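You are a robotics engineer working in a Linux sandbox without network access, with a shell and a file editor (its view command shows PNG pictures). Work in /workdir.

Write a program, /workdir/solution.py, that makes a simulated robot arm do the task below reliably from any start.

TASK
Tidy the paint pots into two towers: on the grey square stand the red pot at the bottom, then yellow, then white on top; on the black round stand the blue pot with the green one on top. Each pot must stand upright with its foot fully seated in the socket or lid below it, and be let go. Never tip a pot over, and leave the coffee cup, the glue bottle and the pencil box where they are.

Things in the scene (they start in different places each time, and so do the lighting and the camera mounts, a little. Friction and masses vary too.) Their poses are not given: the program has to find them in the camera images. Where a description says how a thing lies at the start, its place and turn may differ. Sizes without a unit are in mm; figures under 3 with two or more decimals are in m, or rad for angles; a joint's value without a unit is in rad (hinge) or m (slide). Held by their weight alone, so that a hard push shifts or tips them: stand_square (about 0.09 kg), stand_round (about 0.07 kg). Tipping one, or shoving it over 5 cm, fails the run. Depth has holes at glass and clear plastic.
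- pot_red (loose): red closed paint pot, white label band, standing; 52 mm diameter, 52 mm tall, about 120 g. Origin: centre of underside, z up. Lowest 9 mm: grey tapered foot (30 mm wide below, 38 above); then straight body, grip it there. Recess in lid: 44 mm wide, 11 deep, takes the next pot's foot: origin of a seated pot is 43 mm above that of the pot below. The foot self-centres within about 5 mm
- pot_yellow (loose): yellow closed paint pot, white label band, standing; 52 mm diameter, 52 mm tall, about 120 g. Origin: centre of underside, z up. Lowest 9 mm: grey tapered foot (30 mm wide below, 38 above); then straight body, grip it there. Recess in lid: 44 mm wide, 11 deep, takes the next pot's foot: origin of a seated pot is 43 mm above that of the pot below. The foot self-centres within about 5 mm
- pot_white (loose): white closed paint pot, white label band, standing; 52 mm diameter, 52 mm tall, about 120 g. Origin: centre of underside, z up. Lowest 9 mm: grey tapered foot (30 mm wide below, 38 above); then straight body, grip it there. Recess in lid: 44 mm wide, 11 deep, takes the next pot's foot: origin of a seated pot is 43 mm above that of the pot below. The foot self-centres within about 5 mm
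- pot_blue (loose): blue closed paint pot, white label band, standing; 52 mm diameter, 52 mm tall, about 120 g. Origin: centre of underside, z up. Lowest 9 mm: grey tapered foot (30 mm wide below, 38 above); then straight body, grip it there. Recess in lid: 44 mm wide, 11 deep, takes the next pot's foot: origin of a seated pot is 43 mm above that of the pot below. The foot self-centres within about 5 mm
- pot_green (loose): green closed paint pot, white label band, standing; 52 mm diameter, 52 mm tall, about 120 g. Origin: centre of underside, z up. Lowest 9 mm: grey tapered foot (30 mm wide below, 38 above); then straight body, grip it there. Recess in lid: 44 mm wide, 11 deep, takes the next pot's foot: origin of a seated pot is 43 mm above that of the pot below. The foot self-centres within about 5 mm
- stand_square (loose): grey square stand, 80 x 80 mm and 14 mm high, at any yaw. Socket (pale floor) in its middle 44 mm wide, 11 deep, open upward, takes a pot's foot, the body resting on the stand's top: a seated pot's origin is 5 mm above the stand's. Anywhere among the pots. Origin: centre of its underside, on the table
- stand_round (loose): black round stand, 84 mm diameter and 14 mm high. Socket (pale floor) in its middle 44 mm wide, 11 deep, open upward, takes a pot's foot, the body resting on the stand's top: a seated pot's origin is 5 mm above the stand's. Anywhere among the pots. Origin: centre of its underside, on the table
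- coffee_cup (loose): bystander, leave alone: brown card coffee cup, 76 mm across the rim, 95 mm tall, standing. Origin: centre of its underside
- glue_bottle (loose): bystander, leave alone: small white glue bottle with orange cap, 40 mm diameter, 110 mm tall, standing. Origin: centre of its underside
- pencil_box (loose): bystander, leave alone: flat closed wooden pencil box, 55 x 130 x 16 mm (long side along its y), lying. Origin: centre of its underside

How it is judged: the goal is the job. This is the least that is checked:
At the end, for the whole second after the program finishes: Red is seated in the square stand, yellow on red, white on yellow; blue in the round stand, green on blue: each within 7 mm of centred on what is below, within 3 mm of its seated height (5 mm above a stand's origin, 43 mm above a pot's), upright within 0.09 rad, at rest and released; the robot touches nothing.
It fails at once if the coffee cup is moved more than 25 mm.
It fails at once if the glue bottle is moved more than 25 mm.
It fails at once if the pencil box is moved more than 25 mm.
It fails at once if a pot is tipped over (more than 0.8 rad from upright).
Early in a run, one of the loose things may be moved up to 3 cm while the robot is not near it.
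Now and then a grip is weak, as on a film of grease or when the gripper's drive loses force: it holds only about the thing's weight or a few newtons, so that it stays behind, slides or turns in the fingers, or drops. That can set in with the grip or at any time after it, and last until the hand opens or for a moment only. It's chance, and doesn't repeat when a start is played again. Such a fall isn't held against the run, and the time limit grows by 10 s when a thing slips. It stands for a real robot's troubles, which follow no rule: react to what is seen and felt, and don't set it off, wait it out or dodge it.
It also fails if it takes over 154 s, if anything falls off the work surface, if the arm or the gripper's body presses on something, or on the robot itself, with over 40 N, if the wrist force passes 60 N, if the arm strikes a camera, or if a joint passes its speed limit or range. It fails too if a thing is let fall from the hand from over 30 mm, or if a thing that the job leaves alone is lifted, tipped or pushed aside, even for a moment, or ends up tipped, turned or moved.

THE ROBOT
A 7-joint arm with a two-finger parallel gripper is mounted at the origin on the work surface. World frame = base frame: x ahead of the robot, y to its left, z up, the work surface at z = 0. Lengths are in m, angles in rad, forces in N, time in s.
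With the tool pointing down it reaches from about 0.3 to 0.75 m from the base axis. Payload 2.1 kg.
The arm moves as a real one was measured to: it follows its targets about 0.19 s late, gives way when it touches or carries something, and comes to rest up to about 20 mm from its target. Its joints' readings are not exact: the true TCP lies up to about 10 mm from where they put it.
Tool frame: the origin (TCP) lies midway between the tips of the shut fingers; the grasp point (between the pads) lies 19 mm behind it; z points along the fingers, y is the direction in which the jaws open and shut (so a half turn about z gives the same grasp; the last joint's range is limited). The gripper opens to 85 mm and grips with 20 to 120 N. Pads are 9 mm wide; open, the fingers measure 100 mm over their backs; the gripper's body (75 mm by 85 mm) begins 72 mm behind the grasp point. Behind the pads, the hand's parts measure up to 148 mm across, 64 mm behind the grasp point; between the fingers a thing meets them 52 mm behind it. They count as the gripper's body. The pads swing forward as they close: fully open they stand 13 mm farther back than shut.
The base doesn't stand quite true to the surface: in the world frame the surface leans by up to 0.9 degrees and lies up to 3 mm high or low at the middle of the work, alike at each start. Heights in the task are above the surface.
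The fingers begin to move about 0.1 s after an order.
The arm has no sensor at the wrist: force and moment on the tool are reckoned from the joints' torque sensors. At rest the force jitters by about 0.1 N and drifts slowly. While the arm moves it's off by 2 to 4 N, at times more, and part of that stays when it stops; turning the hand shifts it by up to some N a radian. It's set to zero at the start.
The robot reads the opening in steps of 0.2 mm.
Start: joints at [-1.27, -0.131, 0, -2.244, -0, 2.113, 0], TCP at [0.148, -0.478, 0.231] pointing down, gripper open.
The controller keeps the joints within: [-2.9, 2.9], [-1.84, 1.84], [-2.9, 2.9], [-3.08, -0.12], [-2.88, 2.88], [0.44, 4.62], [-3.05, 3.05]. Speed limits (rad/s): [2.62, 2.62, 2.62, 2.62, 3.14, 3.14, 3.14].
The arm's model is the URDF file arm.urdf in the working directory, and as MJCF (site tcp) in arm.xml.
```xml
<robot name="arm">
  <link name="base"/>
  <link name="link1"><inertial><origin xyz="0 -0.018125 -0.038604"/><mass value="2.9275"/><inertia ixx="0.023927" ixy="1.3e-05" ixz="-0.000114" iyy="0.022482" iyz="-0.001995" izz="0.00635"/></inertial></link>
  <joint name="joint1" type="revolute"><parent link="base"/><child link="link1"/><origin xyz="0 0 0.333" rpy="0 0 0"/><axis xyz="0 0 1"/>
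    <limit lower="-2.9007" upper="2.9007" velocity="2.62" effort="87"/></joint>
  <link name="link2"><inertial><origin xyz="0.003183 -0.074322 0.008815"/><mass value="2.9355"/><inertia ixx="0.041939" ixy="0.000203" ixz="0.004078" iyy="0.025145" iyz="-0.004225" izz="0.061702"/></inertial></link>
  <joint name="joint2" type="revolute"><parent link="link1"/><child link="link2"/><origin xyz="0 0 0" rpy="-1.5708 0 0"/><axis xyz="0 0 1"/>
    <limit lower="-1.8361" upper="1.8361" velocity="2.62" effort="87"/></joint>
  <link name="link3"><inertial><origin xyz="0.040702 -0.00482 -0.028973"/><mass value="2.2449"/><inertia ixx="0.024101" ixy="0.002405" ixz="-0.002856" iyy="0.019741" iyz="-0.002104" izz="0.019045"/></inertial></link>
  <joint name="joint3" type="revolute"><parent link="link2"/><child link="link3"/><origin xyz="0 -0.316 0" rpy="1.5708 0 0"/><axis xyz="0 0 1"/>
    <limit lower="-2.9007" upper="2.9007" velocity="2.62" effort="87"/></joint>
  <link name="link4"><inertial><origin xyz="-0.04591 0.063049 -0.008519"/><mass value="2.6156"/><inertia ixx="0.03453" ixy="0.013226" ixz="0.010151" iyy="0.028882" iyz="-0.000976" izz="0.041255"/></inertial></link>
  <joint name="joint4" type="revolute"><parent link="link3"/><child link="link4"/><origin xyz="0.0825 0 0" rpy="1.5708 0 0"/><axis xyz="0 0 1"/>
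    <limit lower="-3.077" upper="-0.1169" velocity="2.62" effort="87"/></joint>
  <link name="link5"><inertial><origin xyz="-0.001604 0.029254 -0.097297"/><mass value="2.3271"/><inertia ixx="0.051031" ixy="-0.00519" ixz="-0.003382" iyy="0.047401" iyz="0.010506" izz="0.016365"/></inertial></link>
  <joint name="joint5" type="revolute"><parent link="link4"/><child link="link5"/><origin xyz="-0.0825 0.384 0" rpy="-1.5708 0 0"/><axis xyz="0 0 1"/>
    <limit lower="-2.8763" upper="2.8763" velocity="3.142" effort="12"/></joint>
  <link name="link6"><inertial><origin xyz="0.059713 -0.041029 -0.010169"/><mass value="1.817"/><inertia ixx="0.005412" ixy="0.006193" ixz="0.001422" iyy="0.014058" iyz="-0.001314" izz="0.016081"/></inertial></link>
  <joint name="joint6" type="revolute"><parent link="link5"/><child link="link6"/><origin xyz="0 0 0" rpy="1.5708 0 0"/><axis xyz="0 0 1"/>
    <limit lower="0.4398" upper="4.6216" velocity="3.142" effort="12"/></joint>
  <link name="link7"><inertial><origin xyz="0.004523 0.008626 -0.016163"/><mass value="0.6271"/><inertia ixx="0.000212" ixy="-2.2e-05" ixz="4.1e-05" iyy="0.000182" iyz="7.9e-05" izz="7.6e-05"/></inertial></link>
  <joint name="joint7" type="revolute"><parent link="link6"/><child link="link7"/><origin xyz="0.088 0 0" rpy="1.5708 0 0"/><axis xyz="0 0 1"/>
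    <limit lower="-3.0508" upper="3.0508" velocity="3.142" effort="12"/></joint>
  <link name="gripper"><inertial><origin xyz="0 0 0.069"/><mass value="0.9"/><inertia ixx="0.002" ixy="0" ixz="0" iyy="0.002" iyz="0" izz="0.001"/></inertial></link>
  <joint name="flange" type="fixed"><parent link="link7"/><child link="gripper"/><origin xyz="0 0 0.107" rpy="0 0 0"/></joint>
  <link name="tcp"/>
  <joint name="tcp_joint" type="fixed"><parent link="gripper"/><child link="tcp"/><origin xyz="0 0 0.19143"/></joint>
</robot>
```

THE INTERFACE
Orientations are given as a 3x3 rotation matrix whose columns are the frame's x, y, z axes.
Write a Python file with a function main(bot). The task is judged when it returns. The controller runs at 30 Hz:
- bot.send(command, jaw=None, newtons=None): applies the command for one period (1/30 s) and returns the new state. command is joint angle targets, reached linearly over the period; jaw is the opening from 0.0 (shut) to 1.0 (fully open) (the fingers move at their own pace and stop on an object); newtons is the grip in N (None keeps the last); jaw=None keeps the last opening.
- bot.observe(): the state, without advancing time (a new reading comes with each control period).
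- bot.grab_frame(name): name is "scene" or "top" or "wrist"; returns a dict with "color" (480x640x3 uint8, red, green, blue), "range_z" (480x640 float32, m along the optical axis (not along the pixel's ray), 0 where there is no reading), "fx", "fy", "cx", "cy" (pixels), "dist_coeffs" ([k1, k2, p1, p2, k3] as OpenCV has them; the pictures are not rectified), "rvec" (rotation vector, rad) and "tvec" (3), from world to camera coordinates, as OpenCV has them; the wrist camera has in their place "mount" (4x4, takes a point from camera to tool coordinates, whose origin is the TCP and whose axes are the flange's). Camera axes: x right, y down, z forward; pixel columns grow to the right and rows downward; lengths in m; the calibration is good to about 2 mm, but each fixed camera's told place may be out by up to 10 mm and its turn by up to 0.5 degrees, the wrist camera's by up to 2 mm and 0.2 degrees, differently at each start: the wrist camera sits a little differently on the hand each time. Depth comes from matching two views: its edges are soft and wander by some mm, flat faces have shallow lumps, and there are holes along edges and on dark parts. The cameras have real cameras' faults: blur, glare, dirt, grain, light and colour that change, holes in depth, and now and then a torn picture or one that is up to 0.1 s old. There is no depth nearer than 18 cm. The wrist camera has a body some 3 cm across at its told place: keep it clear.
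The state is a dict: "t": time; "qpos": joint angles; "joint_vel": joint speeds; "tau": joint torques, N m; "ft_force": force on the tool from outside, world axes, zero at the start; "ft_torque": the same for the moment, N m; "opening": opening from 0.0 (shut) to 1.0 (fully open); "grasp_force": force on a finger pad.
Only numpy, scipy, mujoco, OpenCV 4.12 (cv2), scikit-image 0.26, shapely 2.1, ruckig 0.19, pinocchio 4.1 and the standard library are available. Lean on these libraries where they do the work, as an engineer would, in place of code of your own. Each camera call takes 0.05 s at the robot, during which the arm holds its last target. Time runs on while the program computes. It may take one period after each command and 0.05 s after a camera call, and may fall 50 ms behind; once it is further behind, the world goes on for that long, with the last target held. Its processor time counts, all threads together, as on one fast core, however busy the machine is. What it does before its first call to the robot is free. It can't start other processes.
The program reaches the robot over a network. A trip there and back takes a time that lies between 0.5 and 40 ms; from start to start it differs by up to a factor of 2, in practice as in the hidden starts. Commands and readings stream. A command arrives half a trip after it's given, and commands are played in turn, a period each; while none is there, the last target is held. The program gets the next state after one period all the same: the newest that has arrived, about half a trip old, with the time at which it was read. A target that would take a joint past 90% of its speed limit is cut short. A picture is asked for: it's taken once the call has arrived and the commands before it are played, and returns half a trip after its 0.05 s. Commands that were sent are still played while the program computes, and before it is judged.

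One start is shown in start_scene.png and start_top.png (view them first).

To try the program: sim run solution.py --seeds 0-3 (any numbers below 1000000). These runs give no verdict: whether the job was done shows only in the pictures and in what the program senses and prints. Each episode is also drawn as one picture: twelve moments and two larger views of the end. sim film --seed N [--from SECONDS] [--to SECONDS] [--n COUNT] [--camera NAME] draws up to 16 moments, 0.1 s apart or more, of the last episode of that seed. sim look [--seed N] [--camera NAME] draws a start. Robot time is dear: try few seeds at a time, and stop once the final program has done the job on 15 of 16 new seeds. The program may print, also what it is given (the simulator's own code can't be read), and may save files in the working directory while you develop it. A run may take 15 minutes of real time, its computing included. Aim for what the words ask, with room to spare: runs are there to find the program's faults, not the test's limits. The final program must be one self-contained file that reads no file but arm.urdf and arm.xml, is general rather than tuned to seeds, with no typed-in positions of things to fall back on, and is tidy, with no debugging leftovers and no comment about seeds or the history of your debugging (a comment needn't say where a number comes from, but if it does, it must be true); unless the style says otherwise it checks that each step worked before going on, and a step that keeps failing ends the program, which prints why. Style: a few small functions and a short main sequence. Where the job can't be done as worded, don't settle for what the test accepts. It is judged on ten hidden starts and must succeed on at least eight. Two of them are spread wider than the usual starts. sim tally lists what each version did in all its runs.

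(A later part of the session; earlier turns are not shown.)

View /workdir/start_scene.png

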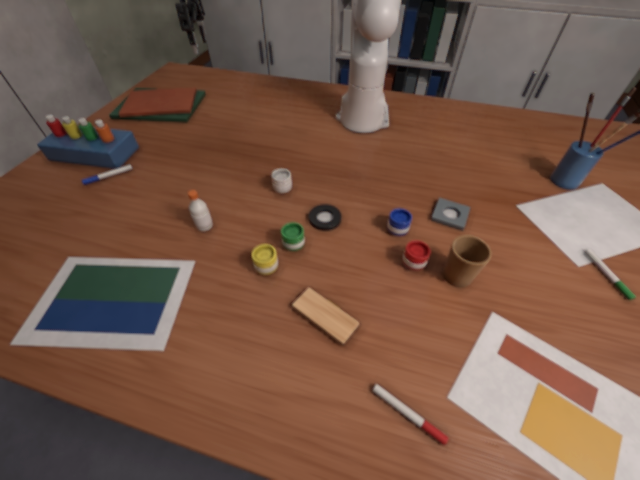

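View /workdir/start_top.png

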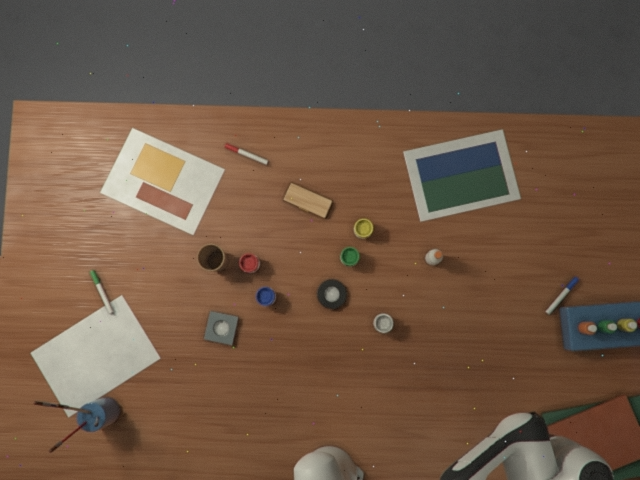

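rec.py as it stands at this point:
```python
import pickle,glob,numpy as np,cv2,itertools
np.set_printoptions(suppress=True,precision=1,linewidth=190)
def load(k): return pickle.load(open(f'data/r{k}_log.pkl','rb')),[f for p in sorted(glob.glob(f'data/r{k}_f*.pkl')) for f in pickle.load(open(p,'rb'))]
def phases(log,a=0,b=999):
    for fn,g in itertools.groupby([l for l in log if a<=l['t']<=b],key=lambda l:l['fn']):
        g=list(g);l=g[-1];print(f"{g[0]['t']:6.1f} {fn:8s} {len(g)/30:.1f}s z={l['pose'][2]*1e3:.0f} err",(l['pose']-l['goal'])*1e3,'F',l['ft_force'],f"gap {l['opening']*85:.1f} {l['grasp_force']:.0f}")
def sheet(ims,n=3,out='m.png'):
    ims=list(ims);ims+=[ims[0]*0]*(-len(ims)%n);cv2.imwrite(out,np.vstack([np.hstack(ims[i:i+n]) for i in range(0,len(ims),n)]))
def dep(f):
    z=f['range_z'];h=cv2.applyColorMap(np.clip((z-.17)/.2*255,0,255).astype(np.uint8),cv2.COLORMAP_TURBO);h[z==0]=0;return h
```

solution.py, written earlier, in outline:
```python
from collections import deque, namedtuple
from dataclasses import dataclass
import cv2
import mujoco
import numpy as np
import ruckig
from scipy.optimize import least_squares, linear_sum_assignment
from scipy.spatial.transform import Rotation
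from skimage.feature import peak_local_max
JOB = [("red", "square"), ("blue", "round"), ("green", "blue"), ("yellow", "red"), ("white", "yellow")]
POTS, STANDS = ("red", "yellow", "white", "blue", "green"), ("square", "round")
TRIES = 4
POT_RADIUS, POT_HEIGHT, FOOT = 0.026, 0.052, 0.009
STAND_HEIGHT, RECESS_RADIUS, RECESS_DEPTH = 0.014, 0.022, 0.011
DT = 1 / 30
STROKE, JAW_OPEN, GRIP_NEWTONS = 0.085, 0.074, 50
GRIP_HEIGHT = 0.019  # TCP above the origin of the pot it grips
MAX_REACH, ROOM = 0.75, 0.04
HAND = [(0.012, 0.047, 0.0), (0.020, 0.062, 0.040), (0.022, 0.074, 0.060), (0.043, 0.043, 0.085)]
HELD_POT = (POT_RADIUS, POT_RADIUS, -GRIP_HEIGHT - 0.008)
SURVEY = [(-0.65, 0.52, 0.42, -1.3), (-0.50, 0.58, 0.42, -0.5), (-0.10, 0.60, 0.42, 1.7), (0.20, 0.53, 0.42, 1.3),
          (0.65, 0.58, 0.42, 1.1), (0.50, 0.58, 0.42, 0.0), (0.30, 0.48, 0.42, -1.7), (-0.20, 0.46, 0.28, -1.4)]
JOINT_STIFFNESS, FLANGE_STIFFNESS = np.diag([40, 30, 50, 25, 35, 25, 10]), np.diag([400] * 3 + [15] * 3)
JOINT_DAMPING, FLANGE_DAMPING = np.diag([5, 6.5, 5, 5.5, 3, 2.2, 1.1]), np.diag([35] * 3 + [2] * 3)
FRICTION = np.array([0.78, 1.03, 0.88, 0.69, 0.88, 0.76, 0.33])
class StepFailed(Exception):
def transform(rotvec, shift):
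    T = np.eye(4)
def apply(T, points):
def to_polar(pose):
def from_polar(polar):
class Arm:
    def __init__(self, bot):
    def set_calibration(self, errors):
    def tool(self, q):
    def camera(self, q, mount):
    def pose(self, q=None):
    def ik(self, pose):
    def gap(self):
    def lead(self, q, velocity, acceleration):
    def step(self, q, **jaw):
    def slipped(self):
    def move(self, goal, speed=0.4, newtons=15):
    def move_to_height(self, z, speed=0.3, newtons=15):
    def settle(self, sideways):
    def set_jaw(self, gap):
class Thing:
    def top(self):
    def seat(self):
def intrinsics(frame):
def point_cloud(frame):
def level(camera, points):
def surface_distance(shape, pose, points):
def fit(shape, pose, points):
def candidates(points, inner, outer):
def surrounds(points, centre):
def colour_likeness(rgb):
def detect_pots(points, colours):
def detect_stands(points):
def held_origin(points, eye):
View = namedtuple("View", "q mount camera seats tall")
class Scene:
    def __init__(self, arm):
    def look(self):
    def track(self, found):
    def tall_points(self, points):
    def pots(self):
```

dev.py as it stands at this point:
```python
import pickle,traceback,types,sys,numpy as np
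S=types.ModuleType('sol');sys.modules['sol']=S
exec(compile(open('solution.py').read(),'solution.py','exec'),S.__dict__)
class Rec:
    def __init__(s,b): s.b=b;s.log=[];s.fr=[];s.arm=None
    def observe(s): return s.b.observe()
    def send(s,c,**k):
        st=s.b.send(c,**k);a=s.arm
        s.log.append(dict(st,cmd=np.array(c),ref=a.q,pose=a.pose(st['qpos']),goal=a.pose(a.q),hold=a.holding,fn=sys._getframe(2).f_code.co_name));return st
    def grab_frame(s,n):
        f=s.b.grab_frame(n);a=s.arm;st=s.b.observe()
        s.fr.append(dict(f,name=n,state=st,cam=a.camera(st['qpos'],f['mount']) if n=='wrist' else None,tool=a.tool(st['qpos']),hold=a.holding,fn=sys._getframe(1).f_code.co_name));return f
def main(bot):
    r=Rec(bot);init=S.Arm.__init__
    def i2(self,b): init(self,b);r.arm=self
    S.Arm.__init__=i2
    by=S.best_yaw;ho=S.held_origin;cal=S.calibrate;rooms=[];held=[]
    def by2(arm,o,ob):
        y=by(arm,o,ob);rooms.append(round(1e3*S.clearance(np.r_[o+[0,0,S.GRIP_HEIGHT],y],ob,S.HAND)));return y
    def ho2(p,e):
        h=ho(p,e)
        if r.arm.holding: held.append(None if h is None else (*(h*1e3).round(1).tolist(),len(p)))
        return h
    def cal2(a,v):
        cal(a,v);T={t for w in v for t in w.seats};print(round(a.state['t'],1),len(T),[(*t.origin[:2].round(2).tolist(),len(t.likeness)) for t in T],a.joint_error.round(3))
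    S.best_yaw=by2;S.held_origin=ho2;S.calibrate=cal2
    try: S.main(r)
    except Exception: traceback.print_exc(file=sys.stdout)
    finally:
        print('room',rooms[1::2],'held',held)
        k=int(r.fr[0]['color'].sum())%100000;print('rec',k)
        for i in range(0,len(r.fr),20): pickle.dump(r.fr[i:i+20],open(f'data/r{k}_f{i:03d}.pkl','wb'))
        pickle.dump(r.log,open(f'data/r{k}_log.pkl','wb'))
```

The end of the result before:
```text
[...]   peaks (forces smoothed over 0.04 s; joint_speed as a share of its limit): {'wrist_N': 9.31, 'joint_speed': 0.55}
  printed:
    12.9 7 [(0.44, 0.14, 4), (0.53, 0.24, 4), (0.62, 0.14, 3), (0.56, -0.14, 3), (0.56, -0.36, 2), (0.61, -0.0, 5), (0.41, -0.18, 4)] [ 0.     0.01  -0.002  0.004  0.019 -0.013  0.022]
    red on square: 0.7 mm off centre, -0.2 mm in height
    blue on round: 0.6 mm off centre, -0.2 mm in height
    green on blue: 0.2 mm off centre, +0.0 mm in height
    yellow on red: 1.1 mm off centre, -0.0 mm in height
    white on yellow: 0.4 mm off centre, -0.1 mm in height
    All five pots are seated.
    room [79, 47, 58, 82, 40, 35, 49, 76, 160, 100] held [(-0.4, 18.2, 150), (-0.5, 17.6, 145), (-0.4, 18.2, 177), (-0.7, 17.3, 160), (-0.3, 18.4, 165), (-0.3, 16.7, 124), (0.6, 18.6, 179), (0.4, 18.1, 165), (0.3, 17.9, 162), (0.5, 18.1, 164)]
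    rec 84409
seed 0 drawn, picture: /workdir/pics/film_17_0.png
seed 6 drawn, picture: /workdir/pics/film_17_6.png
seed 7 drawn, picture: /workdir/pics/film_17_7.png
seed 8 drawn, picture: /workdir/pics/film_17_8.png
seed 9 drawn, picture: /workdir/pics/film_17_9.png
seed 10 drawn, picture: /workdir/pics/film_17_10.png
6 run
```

```bash
cd /workdir; sim film --seed 9 --from 28.8 --to 31.8 --n 12 --camera wrist; sim film --seed 0 --from 60.5 --to 65 --n 8 --camera scene; python - <<'E'
from rec import *
log,fr=load(78215)
for l in log:
    if 28.7<l['t']<30.5:print(l['t'],l['fn'],round(l['pose'][2]*1e3,1),l['ft_force'],round(l['opening']*85,1),round(l['grasp_force'],1))
E
```

```text
picture: /workdir/pics/part_0_9.png
picture: /workdir/pics/part_1_0.png
28.7083 move 19.3 [-1.  -0.7 -1.2] 73.9 0.0
28.7417 move 18.4 [-1.8 -0.7 -1.4] 73.9 0.0
28.775 settle 18.2 [-1.5  0.5 -1.2] 73.9 0.0
28.8083 settle 18.3 [-0.8  0.3 -0. ] 73.9 0.0
28.8417 settle 18.5 [-0.8 -0.2 -0.2] 73.9 0.0
28.875 settle 18.5 [-0.6  0.2 -1.2] 73.9 0.0
28.9083 set_jaw 18.6 [-0.9  0.5 -1.5] 73.9 0.0
28.9417 set_jaw 18.6 [-1.   0.7 -2. ] 73.9 0.0
28.975 set_jaw 18.6 [-0.9  0.9 -2.2] 73.9 0.0
29.0083 set_jaw 18.6 [-0.8  0.3 -2.7] 71.6 0.0
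29.0417 set_jaw 18.7 [-0.8  0.6 -2.6] 66.9 0.0
29.075 set_jaw 18.7 [-0.2  0.5 -2.6] 62.0 0.0
29.1083 set_jaw 18.7 [ 0.   0.5 -2.2] 56.9 0.0
29.1417 set_jaw 18.8 [ 0.5  1.5 -1. ] 52.0 1.1
29.175 set_jaw 19.7 [-1.1  1.3 -2. ] 49.2 54.7
29.2083 set_jaw 20.5 [-1.2  1.1 -2.2] 49.2 54.6
29.2417 set_jaw 20.6 [-1.3  1.  -2. ] 49.2 54.6
29.275 set_jaw 20.6 [-1.4  1.8 -1.9] 49.2 54.6
29.3083 move 20.5 [-2.   2.  -2.6] 49.2 54.6
29.3417 move 20.4 [-1.7  1.6 -2.3] 49.2 54.6
29.375 move 20.1 [-0.5  0.7 -2. ] 49.2 54.6
29.4083 move 19.9 [-0.3  0.7 -2.9] 49.2 54.6
29.4417 move 19.8 [-1.3  0.9 -3.3] 49.2 54.6
29.475 move 19.9 [-1.3  0.8 -3.1] 49.2 54.6
29.5083 move 20.4 [-2.2 -0.2 -4. ] 50.4 27.5
29.5417 move 21.5 [-0.3 -1.7 -4.4] 50.8 16.3
29.575 move 23.7 [-0.3 -1.4 -3.7] 51.0 12.2
29.6083 move 27.0 [ 0.5 -0.4 -4.6] 51.0 10.2
29.6417 move 31.5 [-0.2  1.5 -3.9] 51.0 7.4
29.675 move 36.9 [-0.6  1.1 -4.2] 51.0 3.1
29.7083 move 43.1 [-1.3  0.5 -3.6] 50.0 5.8
29.7417 move 49.7 [-0.6  1.6 -1.4] 48.2 0.0
29.775 move 56.5 [ 0.7  1.4 -2.5] 40.6 0.0
29.8083 move 63.3 [-1.6  0.9 -2.4] 32.7 0.0
29.8417 move 69.7 [-1.5  0.9 -0.5] 24.7 0.0
29.875 move 75.4 [-0.4  1.2 -0.8] 16.7 0.0
29.9083 move 79.7 [-1.4  0.5  0.7] 8.6 0.0
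29.9417 move 82.4 [-0.2  0.8 -1.4] 1.4 0.0
29.975 move 83.6 [-0.1  1.  -1.7] 0.2 0.0
30.0083 move 83.8 [ 1.1  1.8 -2.8] 0.0 0.0
30.0417 move 83.3 [ 0.8  1.6 -3.2] 0.0 0.0
30.075 move 82.9 [ 0.4  1.5 -2.6] 0.0 0.0
30.1083 move 82.7 [-0.6  1.2 -2.2] 0.0 0.0
30.1417 move 82.8 [-1.3  0.5 -2. ] 0.0 0.0
30.175 move 83.3 [-0.   1.9 -1.8] 0.0 0.0
30.2083 move 84.4 [-0.4  1.7 -2.7] 0.0 0.0
30.2417 move 86.1 [-1.4  1.4 -2.8] 0.0 0.0
30.275 move 88.6 [-0.8  0.3 -4. ] 0.0 0.0
30.3083 move 91.7 [-0.8  1.4 -2.5] 0.0 0.0
30.3417 move 95.2 [-0.8  1.6 -4.1] 0.0 0.0
30.375 move 99.0 [-0.5  1.6 -2.9] 0.0 0.0
30.4083 move 102.7 [-0.9 -0.9 -1.8] 0.0 0.0
30.4417 move 106.1 [-1.1  0.4 -1. ] 0.0 0.0
30.475 move 109.1 [-0.5  0.3 -1.6] 0.0 0.0
```

View /workdir/pics/part_0_9.png

View /workdir/pics/part_1_0.png

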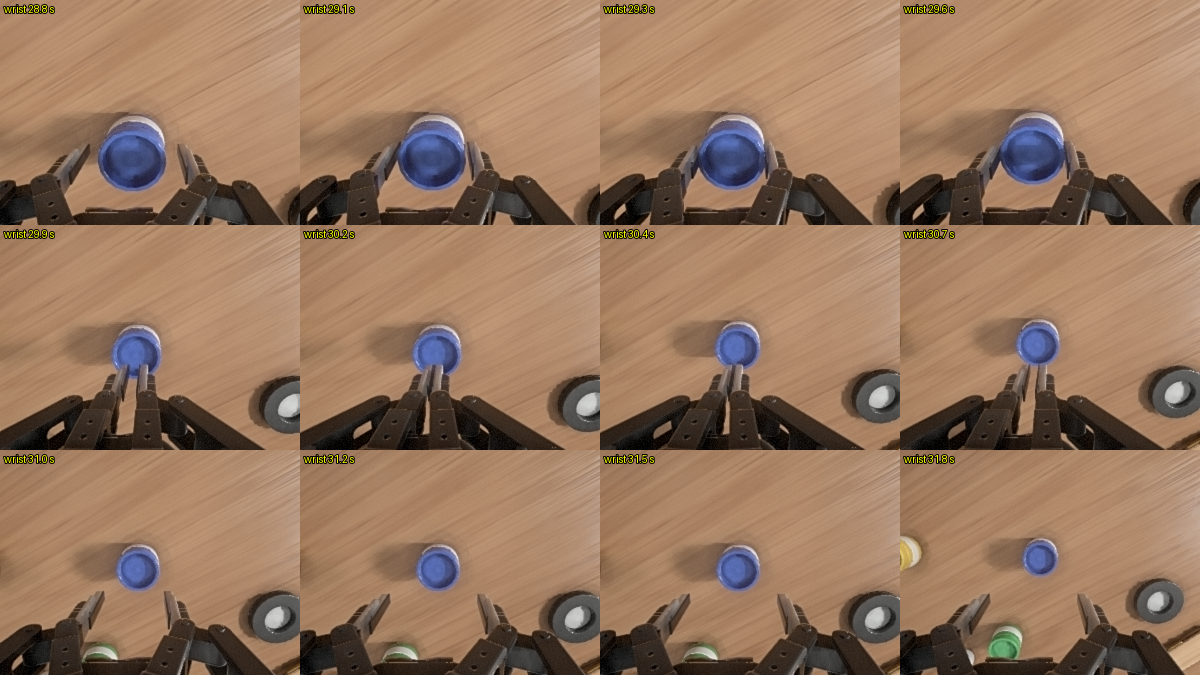

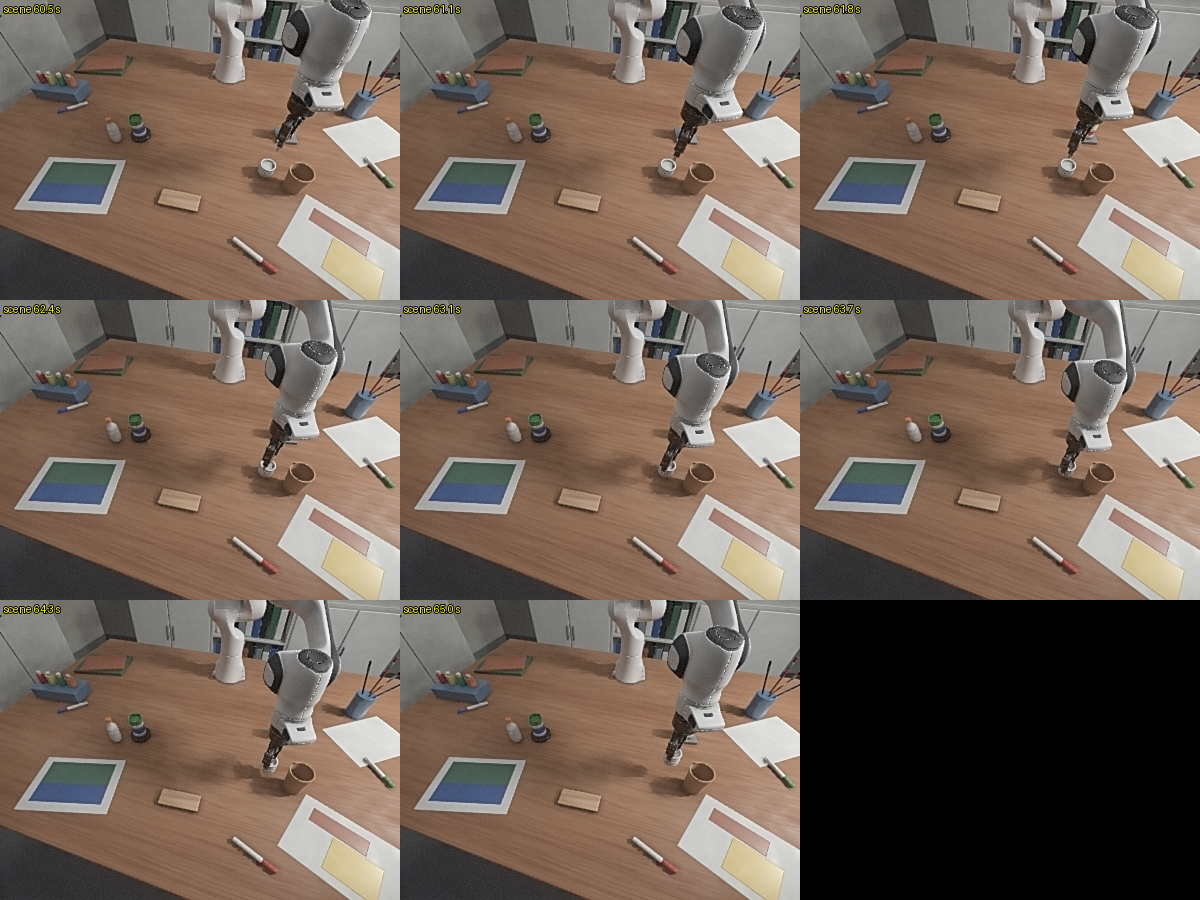

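```bash
cd /workdir; python - <<'E'
s=open('dev.py').read()
s=s.replace("        st=s.b.send(c,**k);a=s.arm","""        a=s.arm
        if a.holding and not s.was: s.grip+=1;s.n=0
        s.was=a.holding;s.n+=1
        plan={1:(20,1),3:(55,1),4:(55,2),5:(75,9),7:(20,2)}.get(s.grip)
        if plan and a.holding:
            if s.n==plan[0]: k=dict(jaw=.66);print('inject',s.grip,a.state['t'],a.pose().round(3))
            if s.n==plan[0]+plan[1]: k=dict(jaw=0.)
        st=s.b.send(c,**k)""").replace("s.arm=None","s.arm=None;s.was=False;s.grip=0;s.n=0")
open('inj.py','w').write(s)
E
rm data/r*_f*; sim run inj.py --seeds 11-12
```

```text
seed 11: ran (92.06 s, 3.38 s of it while the program computed)
  peaks (forces smoothed over 0.04 s; joint_speed as a share of its limit): {'wrist_N': 10.62, 'joint_speed': 0.59}
  printed:
    12.9 7 [(0.55, 0.04, 4), (0.54, 0.25, 4), (0.36, 0.26, 4), (0.44, -0.02, 4), (0.67, -0.26, 3), (0.58, -0.12, 3), (0.45, -0.2, 2)] [ 0.     0.009 -0.001  0.001  0.019 -0.01   0.019]
    inject 1 17.3917 [ 0.582 -0.119  0.08  -1.601]
    red on square, at 17.5 s: the pot slipped out of the fingers
    red on square: 0.7 mm off centre, +0.2 mm in height
    inject 3 35.4333 [ 0.665 -0.256  0.165 -1.667]
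    blue on round, at 39.2 s: the hand met something
    blue on round: 1.6 mm off centre, +0.3 mm in height
    green on blue, at 50.2 s: the pot slipped out of the fingers
    inject 5 58.7833 [ 0.546  0.021  0.127 -1.925]
    green on blue, at 59.5 s: the pot slipped out of the fingers
    green on blue, at 74.7 s: green is nowhere to be seen standing
    green on blue, at 89.6 s: green is nowhere to be seen standing
    Giving up: green could not be seated on blue in 4 tries.
    room [76, 78, 43, 43, 87, 89, 39, 39] held [(-0.1, 16.8, 117), (-0.0, 17.6, 117), (-0.6, 17.8, 100), (-1.4, 22.2, 208), (-1.5, 22.3, 239), (0.0, 17.2, 110)]
    rec 13600
seed 12: ran (59.35 s, 1.48 s of it while the program computed)
  peaks (forces smoothed over 0.04 s; joint_speed as a share of its limit): {'wrist_N': 8.57, 'joint_speed': 0.55}
  printed:
    12.9 7 [(0.52, 0.1, 4), (0.4, 0.2, 5), (0.66, 0.05, 4), (0.36, -0.24, 3), (0.62, -0.23, 2), (0.54, -0.09, 3), (0.49, 0.34, 2)] [ 0.     0.008 -0.001 -0.001  0.019 -0.01   0.021]
    inject 1 18.2 [ 0.492  0.338  0.078 -0.797]
    red on square: 0.7 mm off centre, -0.1 mm in height
    blue on round: 0.7 mm off centre, +0.3 mm in height
    inject 3 41.5417 [ 0.541 -0.092  0.128 -1.368]
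    green on blue, at 44.7 s: the hand met something
    green on blue, at 49.1 s: the hand met something
    green on blue, at 53.4 s: the hand met something
    green on blue, at 57.4 s: the hand met something
    Giving up: green could not be seated on blue in 4 tries.
    room [18, 62, 82, 90, 95, 86, 82, 79, 78] held [(-0.4, 19.4, 131), (-0.3, 18.9, 117), (1.1, 17.5, 96), (1.1, 18.3, 101), (-0.7, 18.9, 80), (0.2, 21.8, 169), (0.1, 21.3, 147), (0.2, 22.4, 156), (0.2, 22.1, 170)]
    rec 19903
seed 11 drawn, picture: /workdir/pics/film_19_11.png
seed 12 drawn, picture: /workdir/pics/film_19_12.png
2 run
```

```bash
cd /workdir; python - <<'E'
from rec import *
import solution as S
ims=[]
for k,t0,t1 in((13600,33,44),(19903,40,50)):
  log,fr=load(k);phases(log,t0,t1)
  for f in [f for f in fr if f['hold'] and t0<f['state']['t']<t1]:
    P=S.apply(np.linalg.inv(f['tool'])@f['cam'],S.point_cloud(f)[0]);P=P[(np.hypot(*P[:,:2].T)<.045)&(P[:,2]<.06)&(abs(P[:,1])<.018)]
    im=np.full((400,240,3),255,np.uint8)
    for k in range(0,60,10):cv2.line(im,(0,k*6+20),(240,k*6+20),(200,200,200))
    cv2.line(im,(80,0),(80,400),(200,200,200))
    for x,y,zz in P: cv2.circle(im,(int(80+(x+np.sqrt(.026**2-y*y))*6000),int(20+zz*6000)),0,(200,0,0))
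    ims.append(np.vstack([im,f['color'][190:430,150:390,::-1],dep(f)[190:430,150:390]]))
sheet(ims,6)
log,fr=load(13600);print([(l['t'],round(l['pose'][2]*1e3),round(l['grasp_force']),round(l['opening']*85,1)) for l in log[::2] if 49.3<l['t']<50.3])
E
```

View /workdir/m.png

View /workdir/pics/film_19_11.png

```text
  33.0 move     0.1s z=18 err [-0.9  0.2 -0.6  1.4] F [-1.6 -0.5  0.7] gap 73.9 0
  33.1 settle   0.1s z=18 err [-0.4  0.  -0.3  1.3] F [-1.8 -0.8  1.5] gap 73.9 0
  33.2 set_jaw  0.4s z=20 err [ 1.2 -0.6  1.4  0.9] F [ 0.3 -0.6 -0.6] gap 50.2 56
  33.6 move     0.8s z=87 err [0.1 0.3 1.9 0.7] F [-1.7  0.4 -1.2] gap 50.2 56
  34.4 settle   0.2s z=85 err [-0.3  0.5  0.7  0.7] F [-0.5 -0.6 -0.2] gap 50.2 56
  34.6 move     1.9s z=155 err [-2.1  3.  -9.  -1.8] F [-0.2  0.4 -0.9] gap 49.8 53
  36.5 settle   0.6s z=163 err [-1.2  0.6 -1.  -1.8] F [ 0.5  1.  -0.6] gap 49.8 53
  37.3 move     1.0s z=41 err [ 0.2 -1.  -0.4  0.1] F [-0.2 -0.   0.9] gap 49.8 53
  38.2 settle   0.1s z=41 err [ 0.2 -1.1 -0.3  0. ] F [-0.8  0.6  0.4] gap 49.8 53
  38.4 move     2.7s z=83 err [-0.6 -2.3 -0.5 -0.8] F [-0.5 -0.4  0.2] gap 49.8 53
  41.1 settle   0.2s z=83 err [-0.2 -1.2 -0.7  1.3] F [ 0.6 -1.1  0.1] gap 49.8 53
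  41.4 move     0.7s z=39 err [-0.7  2.2 -2.3  1.4] F [-0.6  0.9 -0.3] gap 49.8 53
  42.1 settle   0.2s z=39 err [-1.3 -0.5 -2.  -1.3] F [ 0.6 -0.3  1.8] gap 49.8 53
  42.3 move     0.9s z=31 err [0.4 0.2 9.4 0.4] F [-2.3  0.9  9.7] gap 49.8 54
  43.2 settle   0.1s z=31 err [0.4 0.2 9.4 0.4] F [-2.6  1.1 10.8] gap 49.8 54
  43.3 set_jaw  0.4s z=18 err [-1.  -0.  -4.  -0.9] F [ 0.2 -0.3  1.8] gap 73.9 0
  43.7 move     0.3s z=27 err [  2.7  -1.2 -16.5  -0.2] F [ 0.   0.3 -2.2] gap 73.9 0
  40.0 move     0.5s z=87 err [0.5 0.2 1.8 1.4] F [-2.4 -0.4 -2.4] gap 50.2 52
  40.5 settle   0.2s z=86 err [0.  0.3 0.8 1. ] F [-2.9 -0.3 -0.1] gap 50.2 52
  40.7 move     1.7s z=127 err [-0.4 -1.3 -0.2 -3.9] F [-1.6  0.5  0.6] gap 49.8 53
  42.4 settle   0.2s z=127 err [-0.4 -2.3 -0.4 -4.7] F [-3.8 -0.4 -0.2] gap 49.8 53
  42.7 move     0.7s z=82 err [-1.9  2.  -2.4 -0.9] F [-1.3 -1.4 -0.8] gap 49.8 53
  43.4 settle   0.4s z=82 err [-0.9  1.2 -2.  -1.8] F [-1.6 -0.5 -1.2] gap 49.8 53
  43.8 move     2.8s z=126 err [ 1.3 -2.7 -0.8 -1.3] F [-3.4  1.2 -0.5] gap 49.8 53
  46.5 settle   0.2s z=126 err [ 0.6  0.2 -1.   3.7] F [-1.6 -0.5 -1.7] gap 49.8 53
  46.9 move     0.7s z=82 err [-2.3  1.7 -1.7  1.1] F [-0.8 -0.9 -2. ] gap 49.8 53
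  47.6 settle   0.6s z=84 err [ 0.5 -0.9 -0.1 -1.1] F [-2.7 -0.2 -0.9] gap 49.8 53
  48.2 move     1.9s z=108 err [  0.4   0.1 -10.1   0.4] F [-1.7 -1.1 -4.2] gap 49.8 53
[(49.3333, 20, 54, 49.6), (49.4, 21, 54, 49.6), (49.4667, 20, 51, 49.6), (49.5333, 20, 16, 51.0), (49.6, 20, 11, 51.2), (49.6667, 22, 11, 51.2), (49.7333, 27, 11, 51.2), (49.8, 37, 10, 51.2), (49.8667, 49, 8, 51.2), (49.9333, 62, 5, 50.0), (50.0, 74, 0, 38.4), (50.0667, 84, 0, 22.5), (50.1333, 88, 0, 6.5), (50.2, 88, 0, 0.0), (50.2667, 87, 0, 0.0)]
```

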